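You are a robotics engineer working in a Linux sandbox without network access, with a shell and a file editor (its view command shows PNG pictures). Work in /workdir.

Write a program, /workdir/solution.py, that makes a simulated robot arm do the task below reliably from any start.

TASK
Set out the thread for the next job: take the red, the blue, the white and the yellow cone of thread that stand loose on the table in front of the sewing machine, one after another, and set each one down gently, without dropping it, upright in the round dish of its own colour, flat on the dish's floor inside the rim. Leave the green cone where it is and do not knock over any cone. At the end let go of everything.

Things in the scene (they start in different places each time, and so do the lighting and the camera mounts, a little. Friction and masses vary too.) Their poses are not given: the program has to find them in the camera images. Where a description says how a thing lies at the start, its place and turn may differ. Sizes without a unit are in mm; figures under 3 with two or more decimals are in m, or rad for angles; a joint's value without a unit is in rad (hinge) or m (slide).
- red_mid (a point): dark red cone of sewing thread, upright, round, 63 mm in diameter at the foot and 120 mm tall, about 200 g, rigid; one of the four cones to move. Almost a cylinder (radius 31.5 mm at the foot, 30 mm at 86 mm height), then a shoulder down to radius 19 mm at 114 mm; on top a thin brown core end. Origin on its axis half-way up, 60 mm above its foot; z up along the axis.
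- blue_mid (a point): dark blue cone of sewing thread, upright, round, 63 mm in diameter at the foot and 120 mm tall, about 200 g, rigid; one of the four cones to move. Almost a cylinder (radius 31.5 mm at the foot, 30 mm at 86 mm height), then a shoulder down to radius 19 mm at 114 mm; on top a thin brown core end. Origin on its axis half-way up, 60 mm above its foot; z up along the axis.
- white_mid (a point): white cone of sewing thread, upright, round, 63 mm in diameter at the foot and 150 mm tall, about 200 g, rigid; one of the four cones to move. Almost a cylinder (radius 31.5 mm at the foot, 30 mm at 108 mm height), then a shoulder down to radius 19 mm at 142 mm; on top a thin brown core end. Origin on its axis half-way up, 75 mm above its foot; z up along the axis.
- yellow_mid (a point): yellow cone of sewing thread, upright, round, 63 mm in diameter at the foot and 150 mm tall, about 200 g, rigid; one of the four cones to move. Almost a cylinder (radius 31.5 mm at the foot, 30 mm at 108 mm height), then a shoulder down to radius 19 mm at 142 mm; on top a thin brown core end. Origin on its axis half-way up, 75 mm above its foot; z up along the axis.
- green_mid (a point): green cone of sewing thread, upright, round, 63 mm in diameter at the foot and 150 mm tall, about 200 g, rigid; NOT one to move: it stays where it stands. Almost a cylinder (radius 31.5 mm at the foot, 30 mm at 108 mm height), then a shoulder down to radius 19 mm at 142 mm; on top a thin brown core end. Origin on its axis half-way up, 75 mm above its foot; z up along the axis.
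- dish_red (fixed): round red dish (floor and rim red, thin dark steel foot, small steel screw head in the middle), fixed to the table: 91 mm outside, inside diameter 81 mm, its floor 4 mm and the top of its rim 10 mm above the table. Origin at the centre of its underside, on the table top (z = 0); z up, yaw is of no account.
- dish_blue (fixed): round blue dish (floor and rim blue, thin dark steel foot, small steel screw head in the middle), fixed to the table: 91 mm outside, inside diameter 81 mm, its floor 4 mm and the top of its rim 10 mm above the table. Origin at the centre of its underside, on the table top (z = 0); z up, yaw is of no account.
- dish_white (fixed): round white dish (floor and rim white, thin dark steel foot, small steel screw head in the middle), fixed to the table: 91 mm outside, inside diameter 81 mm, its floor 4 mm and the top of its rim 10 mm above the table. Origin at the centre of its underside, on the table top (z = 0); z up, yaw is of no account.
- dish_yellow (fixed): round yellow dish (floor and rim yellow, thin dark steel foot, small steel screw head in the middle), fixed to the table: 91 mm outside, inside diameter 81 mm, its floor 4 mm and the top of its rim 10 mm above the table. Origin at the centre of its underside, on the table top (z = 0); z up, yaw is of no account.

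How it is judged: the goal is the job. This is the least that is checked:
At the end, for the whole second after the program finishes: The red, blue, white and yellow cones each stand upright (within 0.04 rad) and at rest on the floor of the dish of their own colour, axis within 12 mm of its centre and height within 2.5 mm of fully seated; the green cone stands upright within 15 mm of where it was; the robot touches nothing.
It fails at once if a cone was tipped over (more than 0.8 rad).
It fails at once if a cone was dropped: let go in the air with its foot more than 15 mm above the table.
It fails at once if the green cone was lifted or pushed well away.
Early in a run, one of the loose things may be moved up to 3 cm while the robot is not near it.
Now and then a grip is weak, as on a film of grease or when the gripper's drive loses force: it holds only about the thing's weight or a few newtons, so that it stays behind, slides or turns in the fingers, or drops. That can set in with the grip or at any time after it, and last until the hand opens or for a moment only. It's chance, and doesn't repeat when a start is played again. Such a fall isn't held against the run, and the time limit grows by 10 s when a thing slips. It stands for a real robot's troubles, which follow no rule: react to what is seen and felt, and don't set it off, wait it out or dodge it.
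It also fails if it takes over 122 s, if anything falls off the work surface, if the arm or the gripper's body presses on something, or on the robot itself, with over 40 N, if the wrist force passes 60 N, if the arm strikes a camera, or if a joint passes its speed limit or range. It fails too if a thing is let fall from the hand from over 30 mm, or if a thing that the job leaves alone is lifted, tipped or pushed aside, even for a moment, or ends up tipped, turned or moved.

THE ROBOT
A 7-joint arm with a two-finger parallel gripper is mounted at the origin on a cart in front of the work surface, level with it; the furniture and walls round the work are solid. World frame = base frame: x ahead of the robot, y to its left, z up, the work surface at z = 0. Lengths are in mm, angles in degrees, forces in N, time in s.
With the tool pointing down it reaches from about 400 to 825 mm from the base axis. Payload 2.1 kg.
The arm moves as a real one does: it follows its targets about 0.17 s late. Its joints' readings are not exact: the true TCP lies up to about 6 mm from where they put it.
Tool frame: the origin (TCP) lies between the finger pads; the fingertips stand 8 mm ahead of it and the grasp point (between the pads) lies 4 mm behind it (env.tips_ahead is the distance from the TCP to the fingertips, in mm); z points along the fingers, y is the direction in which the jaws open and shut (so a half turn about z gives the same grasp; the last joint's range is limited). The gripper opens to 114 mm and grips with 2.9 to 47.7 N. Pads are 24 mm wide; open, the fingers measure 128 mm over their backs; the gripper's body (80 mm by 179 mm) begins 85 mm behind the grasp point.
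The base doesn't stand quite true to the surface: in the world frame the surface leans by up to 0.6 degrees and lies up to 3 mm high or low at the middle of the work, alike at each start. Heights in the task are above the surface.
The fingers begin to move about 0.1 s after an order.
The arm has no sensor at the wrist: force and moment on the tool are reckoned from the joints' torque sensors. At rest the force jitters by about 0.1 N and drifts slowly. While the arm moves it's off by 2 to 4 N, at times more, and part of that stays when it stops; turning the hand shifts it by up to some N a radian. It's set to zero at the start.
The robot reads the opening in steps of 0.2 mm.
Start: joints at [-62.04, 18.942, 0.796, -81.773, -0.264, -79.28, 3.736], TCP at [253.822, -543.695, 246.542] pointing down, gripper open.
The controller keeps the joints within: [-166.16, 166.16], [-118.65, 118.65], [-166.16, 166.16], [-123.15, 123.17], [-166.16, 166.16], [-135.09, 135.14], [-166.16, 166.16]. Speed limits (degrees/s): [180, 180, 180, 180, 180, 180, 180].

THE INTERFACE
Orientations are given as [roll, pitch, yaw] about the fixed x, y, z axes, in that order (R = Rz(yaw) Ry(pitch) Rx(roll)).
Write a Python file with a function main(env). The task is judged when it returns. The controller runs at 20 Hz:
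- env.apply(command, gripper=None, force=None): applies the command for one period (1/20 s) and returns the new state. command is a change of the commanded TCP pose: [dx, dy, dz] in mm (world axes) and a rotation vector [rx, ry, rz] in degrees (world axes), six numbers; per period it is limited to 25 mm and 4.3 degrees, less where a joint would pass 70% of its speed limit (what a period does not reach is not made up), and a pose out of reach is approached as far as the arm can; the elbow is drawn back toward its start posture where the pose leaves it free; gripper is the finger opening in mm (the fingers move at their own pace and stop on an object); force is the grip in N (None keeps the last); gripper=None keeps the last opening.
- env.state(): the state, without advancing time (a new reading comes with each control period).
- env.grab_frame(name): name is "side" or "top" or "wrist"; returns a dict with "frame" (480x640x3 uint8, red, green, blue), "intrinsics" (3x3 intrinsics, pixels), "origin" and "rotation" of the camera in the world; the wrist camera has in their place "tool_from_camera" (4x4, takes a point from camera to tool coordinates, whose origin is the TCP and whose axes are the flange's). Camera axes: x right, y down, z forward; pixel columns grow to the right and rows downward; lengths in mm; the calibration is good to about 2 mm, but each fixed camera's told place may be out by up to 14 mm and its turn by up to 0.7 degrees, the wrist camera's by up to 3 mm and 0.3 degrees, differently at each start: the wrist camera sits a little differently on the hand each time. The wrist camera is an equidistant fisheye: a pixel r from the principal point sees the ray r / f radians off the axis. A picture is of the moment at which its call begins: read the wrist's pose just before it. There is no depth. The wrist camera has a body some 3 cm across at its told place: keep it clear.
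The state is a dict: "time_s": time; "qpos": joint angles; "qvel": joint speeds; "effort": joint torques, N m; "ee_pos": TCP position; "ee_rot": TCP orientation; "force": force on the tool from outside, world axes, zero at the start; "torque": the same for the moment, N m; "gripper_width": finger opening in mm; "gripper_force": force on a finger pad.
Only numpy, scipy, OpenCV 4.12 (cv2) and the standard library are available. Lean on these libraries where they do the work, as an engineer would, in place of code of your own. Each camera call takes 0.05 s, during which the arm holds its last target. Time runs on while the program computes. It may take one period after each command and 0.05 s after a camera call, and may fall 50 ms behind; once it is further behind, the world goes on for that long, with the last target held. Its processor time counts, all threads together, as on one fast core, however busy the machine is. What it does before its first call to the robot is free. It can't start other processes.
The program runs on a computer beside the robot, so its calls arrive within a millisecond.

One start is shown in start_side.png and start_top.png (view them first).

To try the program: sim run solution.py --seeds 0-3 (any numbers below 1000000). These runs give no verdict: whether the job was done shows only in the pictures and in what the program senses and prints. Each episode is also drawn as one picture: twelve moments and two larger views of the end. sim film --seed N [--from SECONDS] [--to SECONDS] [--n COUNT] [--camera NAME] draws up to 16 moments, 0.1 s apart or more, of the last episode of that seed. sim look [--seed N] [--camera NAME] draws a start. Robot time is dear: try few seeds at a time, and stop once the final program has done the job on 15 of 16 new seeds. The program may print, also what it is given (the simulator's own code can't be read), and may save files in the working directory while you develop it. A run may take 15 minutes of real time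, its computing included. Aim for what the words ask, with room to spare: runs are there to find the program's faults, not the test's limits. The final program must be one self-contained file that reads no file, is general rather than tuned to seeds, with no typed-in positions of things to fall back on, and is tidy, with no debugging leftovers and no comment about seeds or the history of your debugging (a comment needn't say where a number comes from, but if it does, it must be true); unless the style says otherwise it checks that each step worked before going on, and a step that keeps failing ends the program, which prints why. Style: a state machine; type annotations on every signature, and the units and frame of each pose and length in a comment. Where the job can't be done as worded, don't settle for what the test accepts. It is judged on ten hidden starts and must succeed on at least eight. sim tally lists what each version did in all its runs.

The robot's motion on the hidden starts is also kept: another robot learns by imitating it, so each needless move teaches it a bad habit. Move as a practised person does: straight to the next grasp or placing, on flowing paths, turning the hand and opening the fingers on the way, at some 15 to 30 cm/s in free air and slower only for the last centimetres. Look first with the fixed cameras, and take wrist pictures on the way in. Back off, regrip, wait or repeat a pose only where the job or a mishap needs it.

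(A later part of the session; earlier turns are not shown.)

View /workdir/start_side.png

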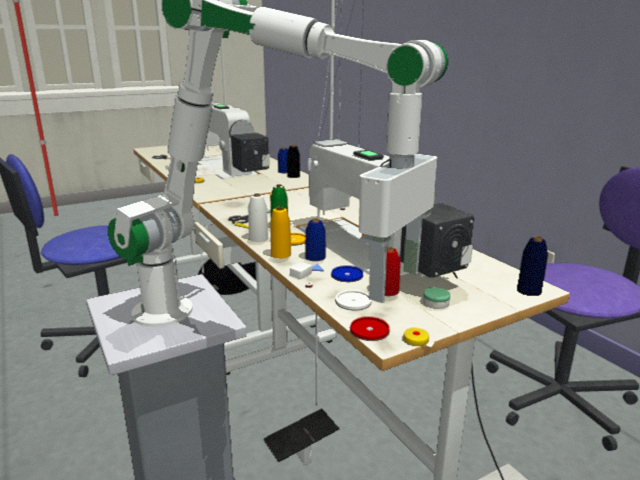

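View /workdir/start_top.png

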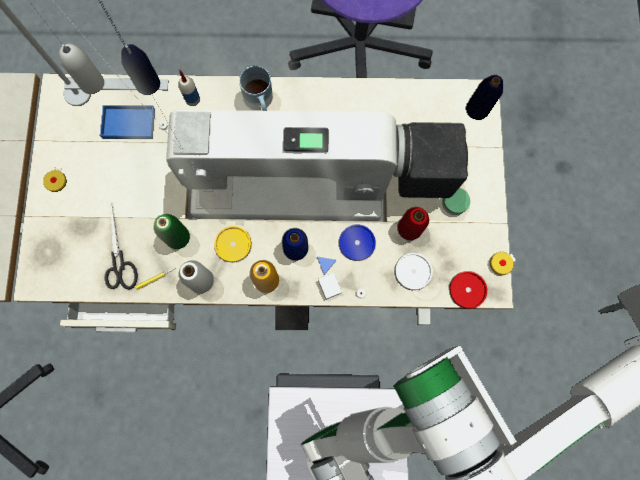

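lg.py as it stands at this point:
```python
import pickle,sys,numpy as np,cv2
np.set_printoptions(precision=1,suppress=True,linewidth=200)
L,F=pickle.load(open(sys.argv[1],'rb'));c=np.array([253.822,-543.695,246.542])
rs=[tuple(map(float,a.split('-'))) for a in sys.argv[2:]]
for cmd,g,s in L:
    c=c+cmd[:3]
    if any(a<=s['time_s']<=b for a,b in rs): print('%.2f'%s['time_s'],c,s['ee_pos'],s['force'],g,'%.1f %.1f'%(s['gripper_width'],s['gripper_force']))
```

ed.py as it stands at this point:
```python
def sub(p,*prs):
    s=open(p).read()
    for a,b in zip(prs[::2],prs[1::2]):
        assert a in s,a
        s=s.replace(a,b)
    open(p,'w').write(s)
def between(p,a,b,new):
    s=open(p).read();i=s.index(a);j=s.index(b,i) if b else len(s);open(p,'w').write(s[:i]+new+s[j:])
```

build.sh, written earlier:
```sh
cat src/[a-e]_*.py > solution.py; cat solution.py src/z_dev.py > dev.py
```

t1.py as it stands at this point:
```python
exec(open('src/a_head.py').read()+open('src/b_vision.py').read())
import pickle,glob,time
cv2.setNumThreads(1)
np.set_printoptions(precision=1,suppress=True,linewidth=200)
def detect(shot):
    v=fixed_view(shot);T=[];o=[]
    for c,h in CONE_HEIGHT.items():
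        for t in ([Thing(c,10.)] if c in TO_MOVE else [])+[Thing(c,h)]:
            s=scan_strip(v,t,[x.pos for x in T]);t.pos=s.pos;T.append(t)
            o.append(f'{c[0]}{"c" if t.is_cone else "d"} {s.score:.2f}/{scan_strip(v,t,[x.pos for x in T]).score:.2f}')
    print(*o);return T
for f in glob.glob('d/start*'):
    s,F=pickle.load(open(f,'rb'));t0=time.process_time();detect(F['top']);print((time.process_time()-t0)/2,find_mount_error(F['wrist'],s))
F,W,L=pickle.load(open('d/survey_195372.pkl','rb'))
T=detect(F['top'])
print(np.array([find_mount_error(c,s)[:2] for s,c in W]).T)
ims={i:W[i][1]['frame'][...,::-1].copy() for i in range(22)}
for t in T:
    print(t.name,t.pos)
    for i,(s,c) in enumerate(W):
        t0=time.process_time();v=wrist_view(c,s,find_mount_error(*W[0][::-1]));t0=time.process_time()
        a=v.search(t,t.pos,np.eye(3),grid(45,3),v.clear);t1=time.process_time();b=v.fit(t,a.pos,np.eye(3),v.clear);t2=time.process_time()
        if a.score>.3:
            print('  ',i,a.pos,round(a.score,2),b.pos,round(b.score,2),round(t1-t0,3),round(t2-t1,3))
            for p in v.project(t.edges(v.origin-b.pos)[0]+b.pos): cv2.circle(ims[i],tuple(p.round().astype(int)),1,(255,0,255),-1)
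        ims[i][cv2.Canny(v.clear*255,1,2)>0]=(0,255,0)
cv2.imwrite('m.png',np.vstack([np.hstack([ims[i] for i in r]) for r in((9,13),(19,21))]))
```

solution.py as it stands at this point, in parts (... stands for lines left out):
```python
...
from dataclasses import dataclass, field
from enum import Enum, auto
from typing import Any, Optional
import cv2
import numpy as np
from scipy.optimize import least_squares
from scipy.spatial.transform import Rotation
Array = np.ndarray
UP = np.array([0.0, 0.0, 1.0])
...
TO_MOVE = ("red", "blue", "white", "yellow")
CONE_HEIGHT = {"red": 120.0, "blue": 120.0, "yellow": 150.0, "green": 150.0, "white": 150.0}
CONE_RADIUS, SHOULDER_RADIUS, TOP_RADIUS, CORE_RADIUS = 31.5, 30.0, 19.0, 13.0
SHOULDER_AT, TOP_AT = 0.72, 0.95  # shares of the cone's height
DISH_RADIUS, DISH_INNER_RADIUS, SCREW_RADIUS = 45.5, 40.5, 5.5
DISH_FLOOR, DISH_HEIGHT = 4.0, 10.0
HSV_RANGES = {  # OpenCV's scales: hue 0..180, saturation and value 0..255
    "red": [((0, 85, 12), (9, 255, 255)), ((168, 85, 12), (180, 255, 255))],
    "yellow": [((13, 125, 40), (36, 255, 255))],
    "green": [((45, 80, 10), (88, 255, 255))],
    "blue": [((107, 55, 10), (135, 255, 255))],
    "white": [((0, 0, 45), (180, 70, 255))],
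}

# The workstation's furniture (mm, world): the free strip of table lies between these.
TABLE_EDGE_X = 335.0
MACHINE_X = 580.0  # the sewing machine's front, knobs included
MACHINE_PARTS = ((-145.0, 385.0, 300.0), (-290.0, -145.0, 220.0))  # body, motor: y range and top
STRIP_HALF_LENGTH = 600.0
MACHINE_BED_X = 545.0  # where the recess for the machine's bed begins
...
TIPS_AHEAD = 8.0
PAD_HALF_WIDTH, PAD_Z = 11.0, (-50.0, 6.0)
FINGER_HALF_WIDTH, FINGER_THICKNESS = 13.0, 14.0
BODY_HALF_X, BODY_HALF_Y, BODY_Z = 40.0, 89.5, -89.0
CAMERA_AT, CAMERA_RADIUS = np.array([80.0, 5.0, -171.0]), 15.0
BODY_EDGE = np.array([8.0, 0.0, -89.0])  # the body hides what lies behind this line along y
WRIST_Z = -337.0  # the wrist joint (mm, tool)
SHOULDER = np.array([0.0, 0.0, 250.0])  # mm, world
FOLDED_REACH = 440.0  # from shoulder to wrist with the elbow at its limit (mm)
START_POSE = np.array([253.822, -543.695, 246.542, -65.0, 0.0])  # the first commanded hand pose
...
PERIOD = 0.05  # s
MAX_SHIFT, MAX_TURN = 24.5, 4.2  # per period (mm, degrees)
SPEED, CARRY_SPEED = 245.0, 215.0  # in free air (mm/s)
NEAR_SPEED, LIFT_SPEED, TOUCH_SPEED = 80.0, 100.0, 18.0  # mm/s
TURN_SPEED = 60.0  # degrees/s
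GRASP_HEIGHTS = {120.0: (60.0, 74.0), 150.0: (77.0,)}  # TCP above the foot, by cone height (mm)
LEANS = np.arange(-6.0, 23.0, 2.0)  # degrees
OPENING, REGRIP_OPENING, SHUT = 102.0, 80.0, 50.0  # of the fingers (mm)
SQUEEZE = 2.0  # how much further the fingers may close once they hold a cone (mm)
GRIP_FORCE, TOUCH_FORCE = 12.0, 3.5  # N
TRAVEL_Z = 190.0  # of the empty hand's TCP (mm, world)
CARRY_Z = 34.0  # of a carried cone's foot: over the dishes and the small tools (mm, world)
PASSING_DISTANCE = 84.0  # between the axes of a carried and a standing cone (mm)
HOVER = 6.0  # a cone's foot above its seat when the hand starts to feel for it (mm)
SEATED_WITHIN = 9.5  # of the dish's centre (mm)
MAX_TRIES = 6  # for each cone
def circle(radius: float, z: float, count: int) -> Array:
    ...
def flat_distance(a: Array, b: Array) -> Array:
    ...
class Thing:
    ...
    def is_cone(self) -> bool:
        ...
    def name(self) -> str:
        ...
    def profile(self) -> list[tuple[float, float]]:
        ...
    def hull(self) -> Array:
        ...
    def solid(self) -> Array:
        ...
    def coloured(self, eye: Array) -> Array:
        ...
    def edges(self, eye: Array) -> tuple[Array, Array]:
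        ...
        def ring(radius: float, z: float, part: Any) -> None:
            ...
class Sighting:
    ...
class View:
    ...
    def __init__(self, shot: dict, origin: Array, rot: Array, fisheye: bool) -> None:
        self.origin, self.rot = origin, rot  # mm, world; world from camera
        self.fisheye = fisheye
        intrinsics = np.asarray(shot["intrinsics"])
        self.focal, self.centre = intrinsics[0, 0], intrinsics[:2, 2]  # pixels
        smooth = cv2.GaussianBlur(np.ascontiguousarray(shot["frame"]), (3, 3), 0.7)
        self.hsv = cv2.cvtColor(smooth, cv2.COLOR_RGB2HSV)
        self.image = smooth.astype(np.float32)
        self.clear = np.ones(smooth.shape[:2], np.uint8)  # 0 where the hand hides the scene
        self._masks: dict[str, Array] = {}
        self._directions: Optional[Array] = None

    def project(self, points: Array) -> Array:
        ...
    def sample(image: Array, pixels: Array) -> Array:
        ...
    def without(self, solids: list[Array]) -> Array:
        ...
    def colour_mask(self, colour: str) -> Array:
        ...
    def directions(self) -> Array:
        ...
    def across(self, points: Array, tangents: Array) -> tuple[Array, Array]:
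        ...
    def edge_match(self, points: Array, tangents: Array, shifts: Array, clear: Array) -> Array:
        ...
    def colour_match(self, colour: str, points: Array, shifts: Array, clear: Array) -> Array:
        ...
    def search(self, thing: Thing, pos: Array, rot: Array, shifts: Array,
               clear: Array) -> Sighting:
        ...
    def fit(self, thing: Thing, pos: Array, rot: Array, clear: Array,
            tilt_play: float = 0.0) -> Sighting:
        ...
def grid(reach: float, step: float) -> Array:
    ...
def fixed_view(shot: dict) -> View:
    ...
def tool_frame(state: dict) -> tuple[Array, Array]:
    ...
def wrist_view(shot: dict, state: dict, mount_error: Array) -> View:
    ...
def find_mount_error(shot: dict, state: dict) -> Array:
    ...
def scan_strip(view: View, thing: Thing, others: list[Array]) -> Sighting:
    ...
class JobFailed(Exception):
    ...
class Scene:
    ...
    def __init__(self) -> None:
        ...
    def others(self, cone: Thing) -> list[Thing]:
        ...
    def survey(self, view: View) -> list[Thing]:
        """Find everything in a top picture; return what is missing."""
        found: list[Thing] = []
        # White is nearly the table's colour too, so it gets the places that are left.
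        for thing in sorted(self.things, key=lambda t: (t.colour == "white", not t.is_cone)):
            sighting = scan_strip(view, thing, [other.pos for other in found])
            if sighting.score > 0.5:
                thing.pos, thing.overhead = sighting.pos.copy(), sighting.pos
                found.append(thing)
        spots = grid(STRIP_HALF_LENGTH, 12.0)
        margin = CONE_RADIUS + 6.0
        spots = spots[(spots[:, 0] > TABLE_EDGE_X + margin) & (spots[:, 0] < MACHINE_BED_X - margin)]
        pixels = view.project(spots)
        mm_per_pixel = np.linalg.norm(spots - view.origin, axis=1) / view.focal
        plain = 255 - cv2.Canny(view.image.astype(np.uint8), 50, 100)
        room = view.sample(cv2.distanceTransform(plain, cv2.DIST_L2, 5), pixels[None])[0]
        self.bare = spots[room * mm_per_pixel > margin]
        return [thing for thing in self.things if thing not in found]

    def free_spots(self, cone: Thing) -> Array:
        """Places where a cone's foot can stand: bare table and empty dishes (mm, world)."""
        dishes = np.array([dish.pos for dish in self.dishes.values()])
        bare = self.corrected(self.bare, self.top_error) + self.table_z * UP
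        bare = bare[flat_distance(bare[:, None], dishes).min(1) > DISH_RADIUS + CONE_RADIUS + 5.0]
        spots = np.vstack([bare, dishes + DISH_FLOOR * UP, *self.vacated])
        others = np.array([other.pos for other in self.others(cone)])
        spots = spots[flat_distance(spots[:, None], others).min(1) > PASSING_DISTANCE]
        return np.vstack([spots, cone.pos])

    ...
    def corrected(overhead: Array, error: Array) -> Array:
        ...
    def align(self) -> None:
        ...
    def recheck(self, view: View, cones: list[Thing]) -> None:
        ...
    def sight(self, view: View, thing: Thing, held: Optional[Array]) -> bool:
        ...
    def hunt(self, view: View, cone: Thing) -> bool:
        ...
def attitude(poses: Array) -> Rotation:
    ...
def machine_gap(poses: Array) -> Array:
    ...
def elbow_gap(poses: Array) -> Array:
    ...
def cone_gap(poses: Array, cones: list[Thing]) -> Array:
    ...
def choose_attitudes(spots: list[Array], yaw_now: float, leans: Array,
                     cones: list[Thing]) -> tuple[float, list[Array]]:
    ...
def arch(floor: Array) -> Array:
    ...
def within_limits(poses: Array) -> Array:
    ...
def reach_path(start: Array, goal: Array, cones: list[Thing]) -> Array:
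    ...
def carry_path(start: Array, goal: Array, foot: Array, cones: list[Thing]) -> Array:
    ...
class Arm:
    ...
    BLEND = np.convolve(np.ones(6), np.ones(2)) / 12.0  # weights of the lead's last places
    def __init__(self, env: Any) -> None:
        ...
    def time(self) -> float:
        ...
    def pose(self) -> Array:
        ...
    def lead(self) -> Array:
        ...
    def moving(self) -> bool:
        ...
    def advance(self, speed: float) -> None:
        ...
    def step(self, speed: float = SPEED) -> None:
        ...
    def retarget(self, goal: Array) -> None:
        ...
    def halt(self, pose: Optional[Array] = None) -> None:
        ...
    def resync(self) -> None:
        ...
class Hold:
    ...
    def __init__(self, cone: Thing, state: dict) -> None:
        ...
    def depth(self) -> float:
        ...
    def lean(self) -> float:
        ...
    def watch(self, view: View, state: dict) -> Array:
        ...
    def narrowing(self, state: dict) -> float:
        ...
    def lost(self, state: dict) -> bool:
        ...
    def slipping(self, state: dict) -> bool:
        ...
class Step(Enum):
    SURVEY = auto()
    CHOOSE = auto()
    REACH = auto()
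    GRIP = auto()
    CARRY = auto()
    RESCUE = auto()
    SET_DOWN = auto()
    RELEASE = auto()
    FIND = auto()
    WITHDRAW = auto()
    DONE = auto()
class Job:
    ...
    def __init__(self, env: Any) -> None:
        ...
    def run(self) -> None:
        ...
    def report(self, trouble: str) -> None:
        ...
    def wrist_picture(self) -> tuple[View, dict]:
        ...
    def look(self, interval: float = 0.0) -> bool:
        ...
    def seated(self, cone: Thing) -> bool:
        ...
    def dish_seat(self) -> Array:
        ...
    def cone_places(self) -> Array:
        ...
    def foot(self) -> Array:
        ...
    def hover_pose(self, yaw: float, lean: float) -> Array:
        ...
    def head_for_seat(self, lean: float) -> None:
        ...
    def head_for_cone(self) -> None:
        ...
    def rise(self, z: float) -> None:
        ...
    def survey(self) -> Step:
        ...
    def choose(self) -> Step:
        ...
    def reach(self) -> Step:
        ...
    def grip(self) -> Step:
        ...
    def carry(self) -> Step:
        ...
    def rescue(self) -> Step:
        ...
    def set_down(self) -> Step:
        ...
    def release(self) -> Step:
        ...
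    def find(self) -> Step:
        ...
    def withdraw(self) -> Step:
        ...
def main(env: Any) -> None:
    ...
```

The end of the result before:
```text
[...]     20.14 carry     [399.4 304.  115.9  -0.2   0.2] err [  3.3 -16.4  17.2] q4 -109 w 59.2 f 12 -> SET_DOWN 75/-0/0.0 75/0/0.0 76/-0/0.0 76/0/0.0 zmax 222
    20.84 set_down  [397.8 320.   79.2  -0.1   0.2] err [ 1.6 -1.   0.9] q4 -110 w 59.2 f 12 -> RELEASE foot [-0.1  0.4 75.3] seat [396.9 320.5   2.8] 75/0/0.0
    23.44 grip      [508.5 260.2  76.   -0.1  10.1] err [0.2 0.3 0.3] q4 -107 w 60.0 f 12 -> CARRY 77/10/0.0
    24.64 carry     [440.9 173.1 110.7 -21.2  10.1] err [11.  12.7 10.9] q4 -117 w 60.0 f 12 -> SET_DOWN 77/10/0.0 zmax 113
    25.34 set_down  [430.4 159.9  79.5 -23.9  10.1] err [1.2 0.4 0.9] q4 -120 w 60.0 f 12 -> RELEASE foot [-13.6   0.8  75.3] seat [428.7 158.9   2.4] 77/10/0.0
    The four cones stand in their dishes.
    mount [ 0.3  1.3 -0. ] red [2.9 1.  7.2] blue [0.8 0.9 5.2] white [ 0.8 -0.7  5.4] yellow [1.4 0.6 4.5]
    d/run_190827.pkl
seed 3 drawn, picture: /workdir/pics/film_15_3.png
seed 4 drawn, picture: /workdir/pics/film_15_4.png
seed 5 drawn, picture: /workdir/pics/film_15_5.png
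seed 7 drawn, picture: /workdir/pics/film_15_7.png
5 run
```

```bash
cd /workdir; python3 - <<'E'
import pickle,cv2,numpy as np
exec(open('solution.py').read())
L,F=pickle.load(open('d/run_176391.pkl','rb'));v=fixed_view(F[0][2]);sc=Scene();sc.survey(v)
im=cv2.resize(F[0][2]['frame'][...,::-1],None,fx=3,fy=3)
for p in v.project(sc.bare): cv2.circle(im,tuple((p*3+1).astype(int)),2,(255,0,255),-1)
cv2.imwrite('m.png',im[450:1000,:1700])
for t in sc.things: print(t.name,t.pos,scan_strip(v,t,[]))if t.colour=='green' else print(t.name,t.pos)
E
python3 lg.py d/run_172175.pkl 14.5-15.5
```

View /workdir/m.png

View /workdir/pics/film_15_5.png

```text
red dish [499.75 -58.     0.  ]
blue dish [ 402.25 -146.      0.  ]
white dish [495.5 457.    0. ]
yellow dish [ 390.25 -304.      0.  ]
red cone [475.5 350.    0. ]
blue cone [491.75 181.     0.  ]
yellow cone [399.25 235.     0.  ]
green cone [0. 0. 0.] Sighting(pos=array([ 519.75, -256.  ,    0.  ]), rot=array([[1., 0., 0.],
       [0., 1., 0.],
       [0., 0., 1.]]), score=0.09829785124005831)
white cone [405.25 130.     0.  ]
14.53 [ 413.8 -164.   102.2] [ 431.8 -174.9  107.7] [-3.2 -2.6 -1.8] 57.364 59.4 12.0
14.58 [ 411.1 -162.    99.1] [ 427.7 -171.9  107.1] [-1.4 -3.5 -2.3] 57.364 59.4 12.0
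14.63 [ 409.3 -160.7   95.1] [ 424.  -168.5  105.8] [-0.9 -4.4 -1.4] 57.364 59.4 12.0
14.68 [ 408.5 -160.1   90.8] [ 419.4 -164.9  103.5] [-1.4 -4.5 -0.9] 57.364 59.4 12.0
14.73 [ 408.4 -160.    86.6] [ 414.2 -162.   100.2] [-1.4 -3.5 -0.8] 57.364 59.4 12.0
14.78 [ 408.4 -160.    83.2] [ 411.4 -160.6   96.1] [-2.2 -4.3 -1.6] 57.364 59.4 12.0
14.83 [ 408.4 -160.    80.6] [ 410.4 -160.2   93.1] [-2.4 -3.   1.4] 57.364 59.4 12.0
14.88 [ 408.4 -160.    78.8] [ 410.4 -160.4   89.7] [-1.3 -2.5 -0.7] 57.364 59.2 12.0
14.93 [ 408.4 -160.    77.6] [ 410.  -160.5   86.5] [-2.9 -4.3 -0.8] 57.364 59.2 12.0
14.98 [ 408.4 -160.    76.7] [ 409.6 -160.3   83.7] [-2.6 -3.7 -0.9] 57.364 59.2 12.0
15.03 [ 408.4 -160.    75.8] [ 409.2 -160.1   81.4] [-2.3 -3.  -0.7] 57.364 59.2 12.0
15.08 [ 408.4 -160.    74.9] [ 409.  -160.    79.6] [-2.  -3.  -1.3] 57.364 59.2 12.0
15.13 [ 408.4 -160.    74. ] [ 408.8 -160.    78.6] [-2.5 -3.7  4.1] 57.364 59.2 12.0
15.18 [ 408.4 -160.    77.6] [ 408.7 -159.9   78.5] [-4.6 -2.3 12.4] 57.364 59.2 12.1
15.28 [ 408.4 -160.    77.6] [ 408.7 -159.9   78.5] [-4.6 -1.7 12.7] 102.0 59.2 12.1
15.33 [ 408.4 -160.    77.6] [ 408.7 -159.9   78.5] [-4.3 -1.9 12.3] 102.0 59.2 12.1
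15.38 [ 408.4 -160.    77.6] [ 409.5 -160.3   77.6] [-2.6 -3.2 -0.8] 102.0 62.0 0.0
15.43 [ 408.4 -160.    77.6] [ 410.2 -160.8   77.8] [-2.1 -3.2  0.6] 102.0 67.5 0.0
15.48 [ 408.4 -160.    77.6] [ 409.9 -160.7   77.8] [-2.5 -2.8  0.4] 102.0 73.6 0.0
```

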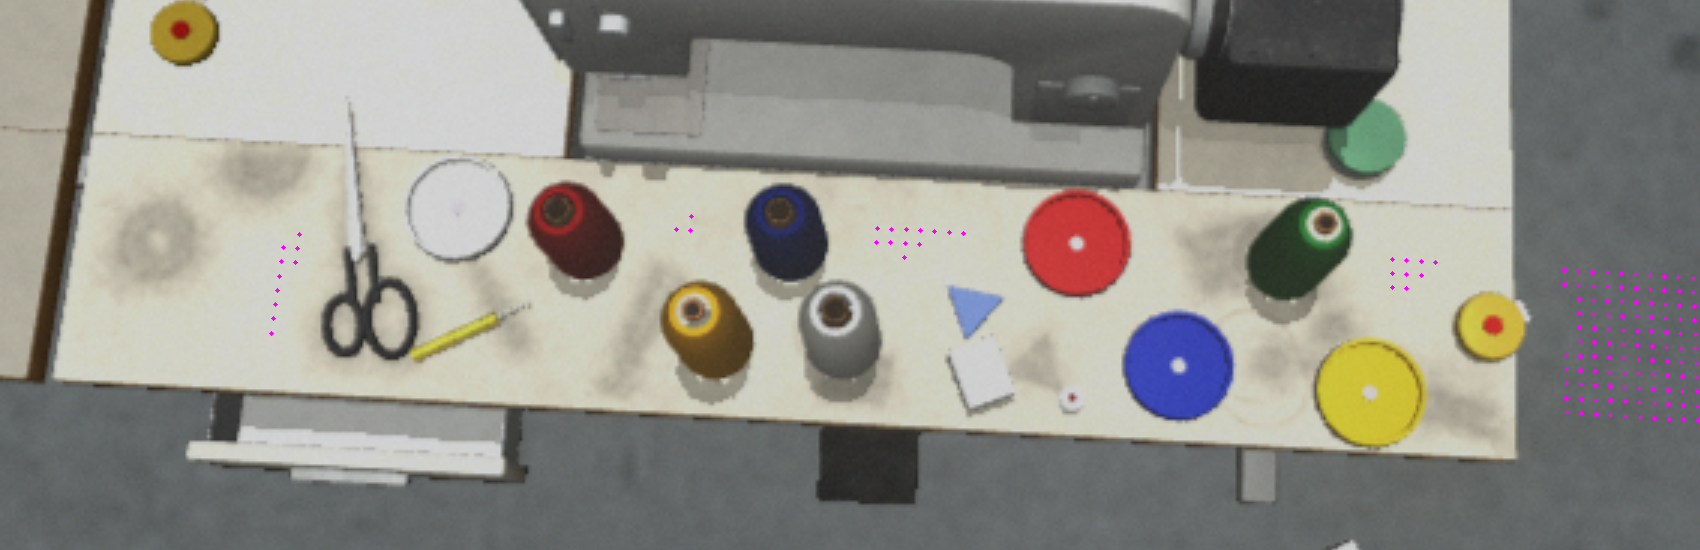

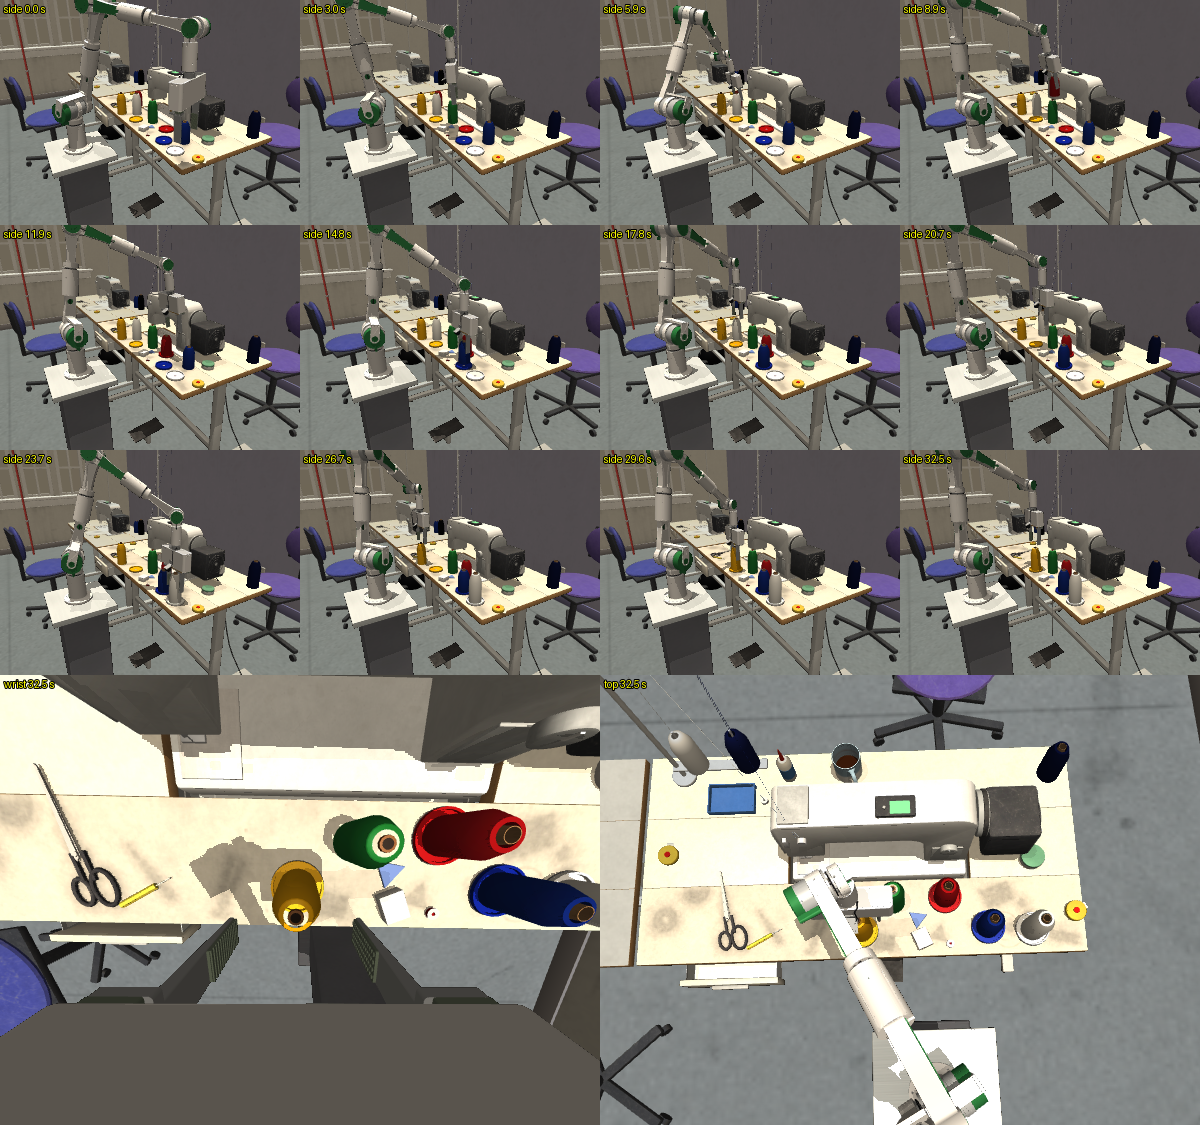

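```bash
cd /workdir; python3 - <<'E'
from ed import *
sub('src/b_vision.py','''        self.hsv = cv2.cvtColor(smooth, cv2.COLOR_RGB2HSV)
''','''        haze = min(0.85 * np.percentile(smooth[::4, ::4], 0.2), 45.0)  # would wash colours out
        self.hsv = cv2.cvtColor(cv2.subtract(smooth, (haze, haze, haze, 0.0)), cv2.COLOR_RGB2HSV)
''')
sub('src/a_head.py','((45, 80, 10)','((42, 70, 8)','((0, 0, 45), (180, 70, 255))','((0, 0, 30), (180, 80, 255))')
between('src/c_scene.py','        spots = grid(STRIP','    def free_spots','''        self.bare = bare_spots(view)
        return [thing for thing in self.things if thing not in found]

''')
open('src/b_vision.py','a').write('''

def bare_spots(view: View) -> Array:
    """Spots on the strip with a cone's width of plain, light table round them (mm, world)."""
    margin = CONE_RADIUS + 6.0
    spots = grid(STRIP_HALF_LENGTH, 12.0)
    spots = spots[(spots[:, 0] > TABLE_EDGE_X + margin) & (spots[:, 0] < MACHINE_BED_X - margin)]
    pixels = view.project(spots)[None]
    plain = 255 - cv2.Canny(view.image.astype(np.uint8), 80, 130, L2gradient=True)
    room = (view.sample(cv2.distanceTransform(plain, cv2.DIST_L2, 5), pixels)[0]
            * np.linalg.norm(spots - view.origin, axis=1) / view.focal)
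    brightness = view.sample(view.hsv, pixels)[0, :, 2]
    return spots[(room > margin) & (brightness > 0.8 * np.percentile(brightness, 75))]
''')
E
sh build.sh; mkdir -p looks; for s in 6 $(seq 100 147); do p=$(sim look --seed $s --camera top | awk '{print $2}'); cp $p looks/$s.png; done
cat > t3.py <<'E'
exec(open('solution.py').read())
import pickle,glob
s,F=pickle.load(open('d/start_198994.pkl','rb'));c=F['top'];c['origin']=np.array([190,80,1365.]);c['rotation']=[-168.2,0,-90]
I=[];S=[];LAY=[]
for f in sorted(glob.glob('looks/*.png')):
    im=cv2.imread(f);c['frame']=im[...,::-1].copy();v=fixed_view(c);sc=Scene();m=sc.survey(v)
    r=[v.search(t,t.pos,np.eye(3),grid(2,1),v.clear).score for t in sc.things]+[scan_strip(v,t,[x.pos for x in sc.things]).score for t in sc.things if t.colour=='white'];S.append(r)
    LAY.append([t.pos for t in sc.things])
    if m or min(r[:9])<.65: print(f,[t.name for t in m],np.round(r,2))
    for t in sc.things: cv2.putText(im,t.colour[0].upper() if t.is_cone else t.colour[0],tuple((v.project(t.pos)+[-5,5]).astype(int)),0,.55,(255,0,255),2)
    I.append(im[175:315,110:530])
print([t.name for t in sc.things]);print(np.min(S,0).round(2),np.max(S,0).round(2))
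pickle.dump(LAY,open('d/layouts.pkl','wb'))
cv2.imwrite('m.png',np.vstack([np.hstack(I[i:i+4]) for i in range(0,48,4)]))
E
python3 t3.py
```

View /workdir/m.png

```text
looks/100.png ['blue cone', 'green cone'] [0.92 0.89 0.7  0.89 0.92 0.   0.88 0.   0.93 0.34 0.35]
looks/105.png [] [0.93 0.93 0.64 0.91 0.95 0.91 0.92 0.95 0.89 0.34 0.35]
looks/107.png [] [0.91 0.9  0.6  0.91 0.92 0.93 0.93 0.94 0.91 0.35 0.3 ]
looks/110.png [] [0.87 0.91 0.68 0.84 0.92 0.89 0.87 0.93 0.58 0.41 0.38]
looks/115.png ['red cone', 'blue cone'] [0.93 0.93 0.73 0.9  0.   0.   0.92 0.95 0.9  0.38 0.85]
looks/117.png [] [0.87 0.91 0.74 0.82 0.86 0.89 0.9  0.86 0.61 0.33 0.29]
looks/119.png ['blue cone'] [0.92 0.88 0.64 0.9  0.95 0.   0.92 0.94 0.92 0.44 0.89]
looks/120.png [] [0.93 0.92 0.63 0.91 0.96 0.91 0.94 0.95 0.91 0.35 0.36]
looks/122.png [] [0.91 0.91 0.78 0.89 0.92 0.62 0.87 0.9  0.79 0.35 0.33]
looks/124.png ['green cone'] [0.93 0.93 0.78 0.9  0.94 0.91 0.93 0.   0.93 0.34 0.28]
looks/125.png ['blue cone'] [0.91 0.92 0.7  0.89 0.92 0.   0.91 0.88 0.85 0.33 0.33]
looks/134.png ['white dish'] [0.93 0.91 0.13 0.88 0.94 0.6  0.92 0.95 0.88 0.35 0.36]
looks/139.png ['yellow cone'] [0.92 0.91 0.73 0.89 0.92 0.74 0.   0.92 0.85 0.34 0.32]
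looks/141.png [] [0.88 0.9  0.62 0.87 0.91 0.91 0.88 0.91 0.69 0.36 0.41]
looks/142.png [] [0.88 0.89 0.64 0.9  0.94 0.84 0.94 0.93 0.92 0.35 0.33]
['red dish', 'blue dish', 'white dish', 'yellow dish', 'red cone', 'blue cone', 'yellow cone', 'green cone', 'white cone']
[0.83 0.83 0.13 0.74 0.   0.   0.   0.   0.58 0.31 0.27] [0.93 0.93 0.84 0.92 0.96 0.94 0.94 0.95 0.93 0.44 0.89]
```

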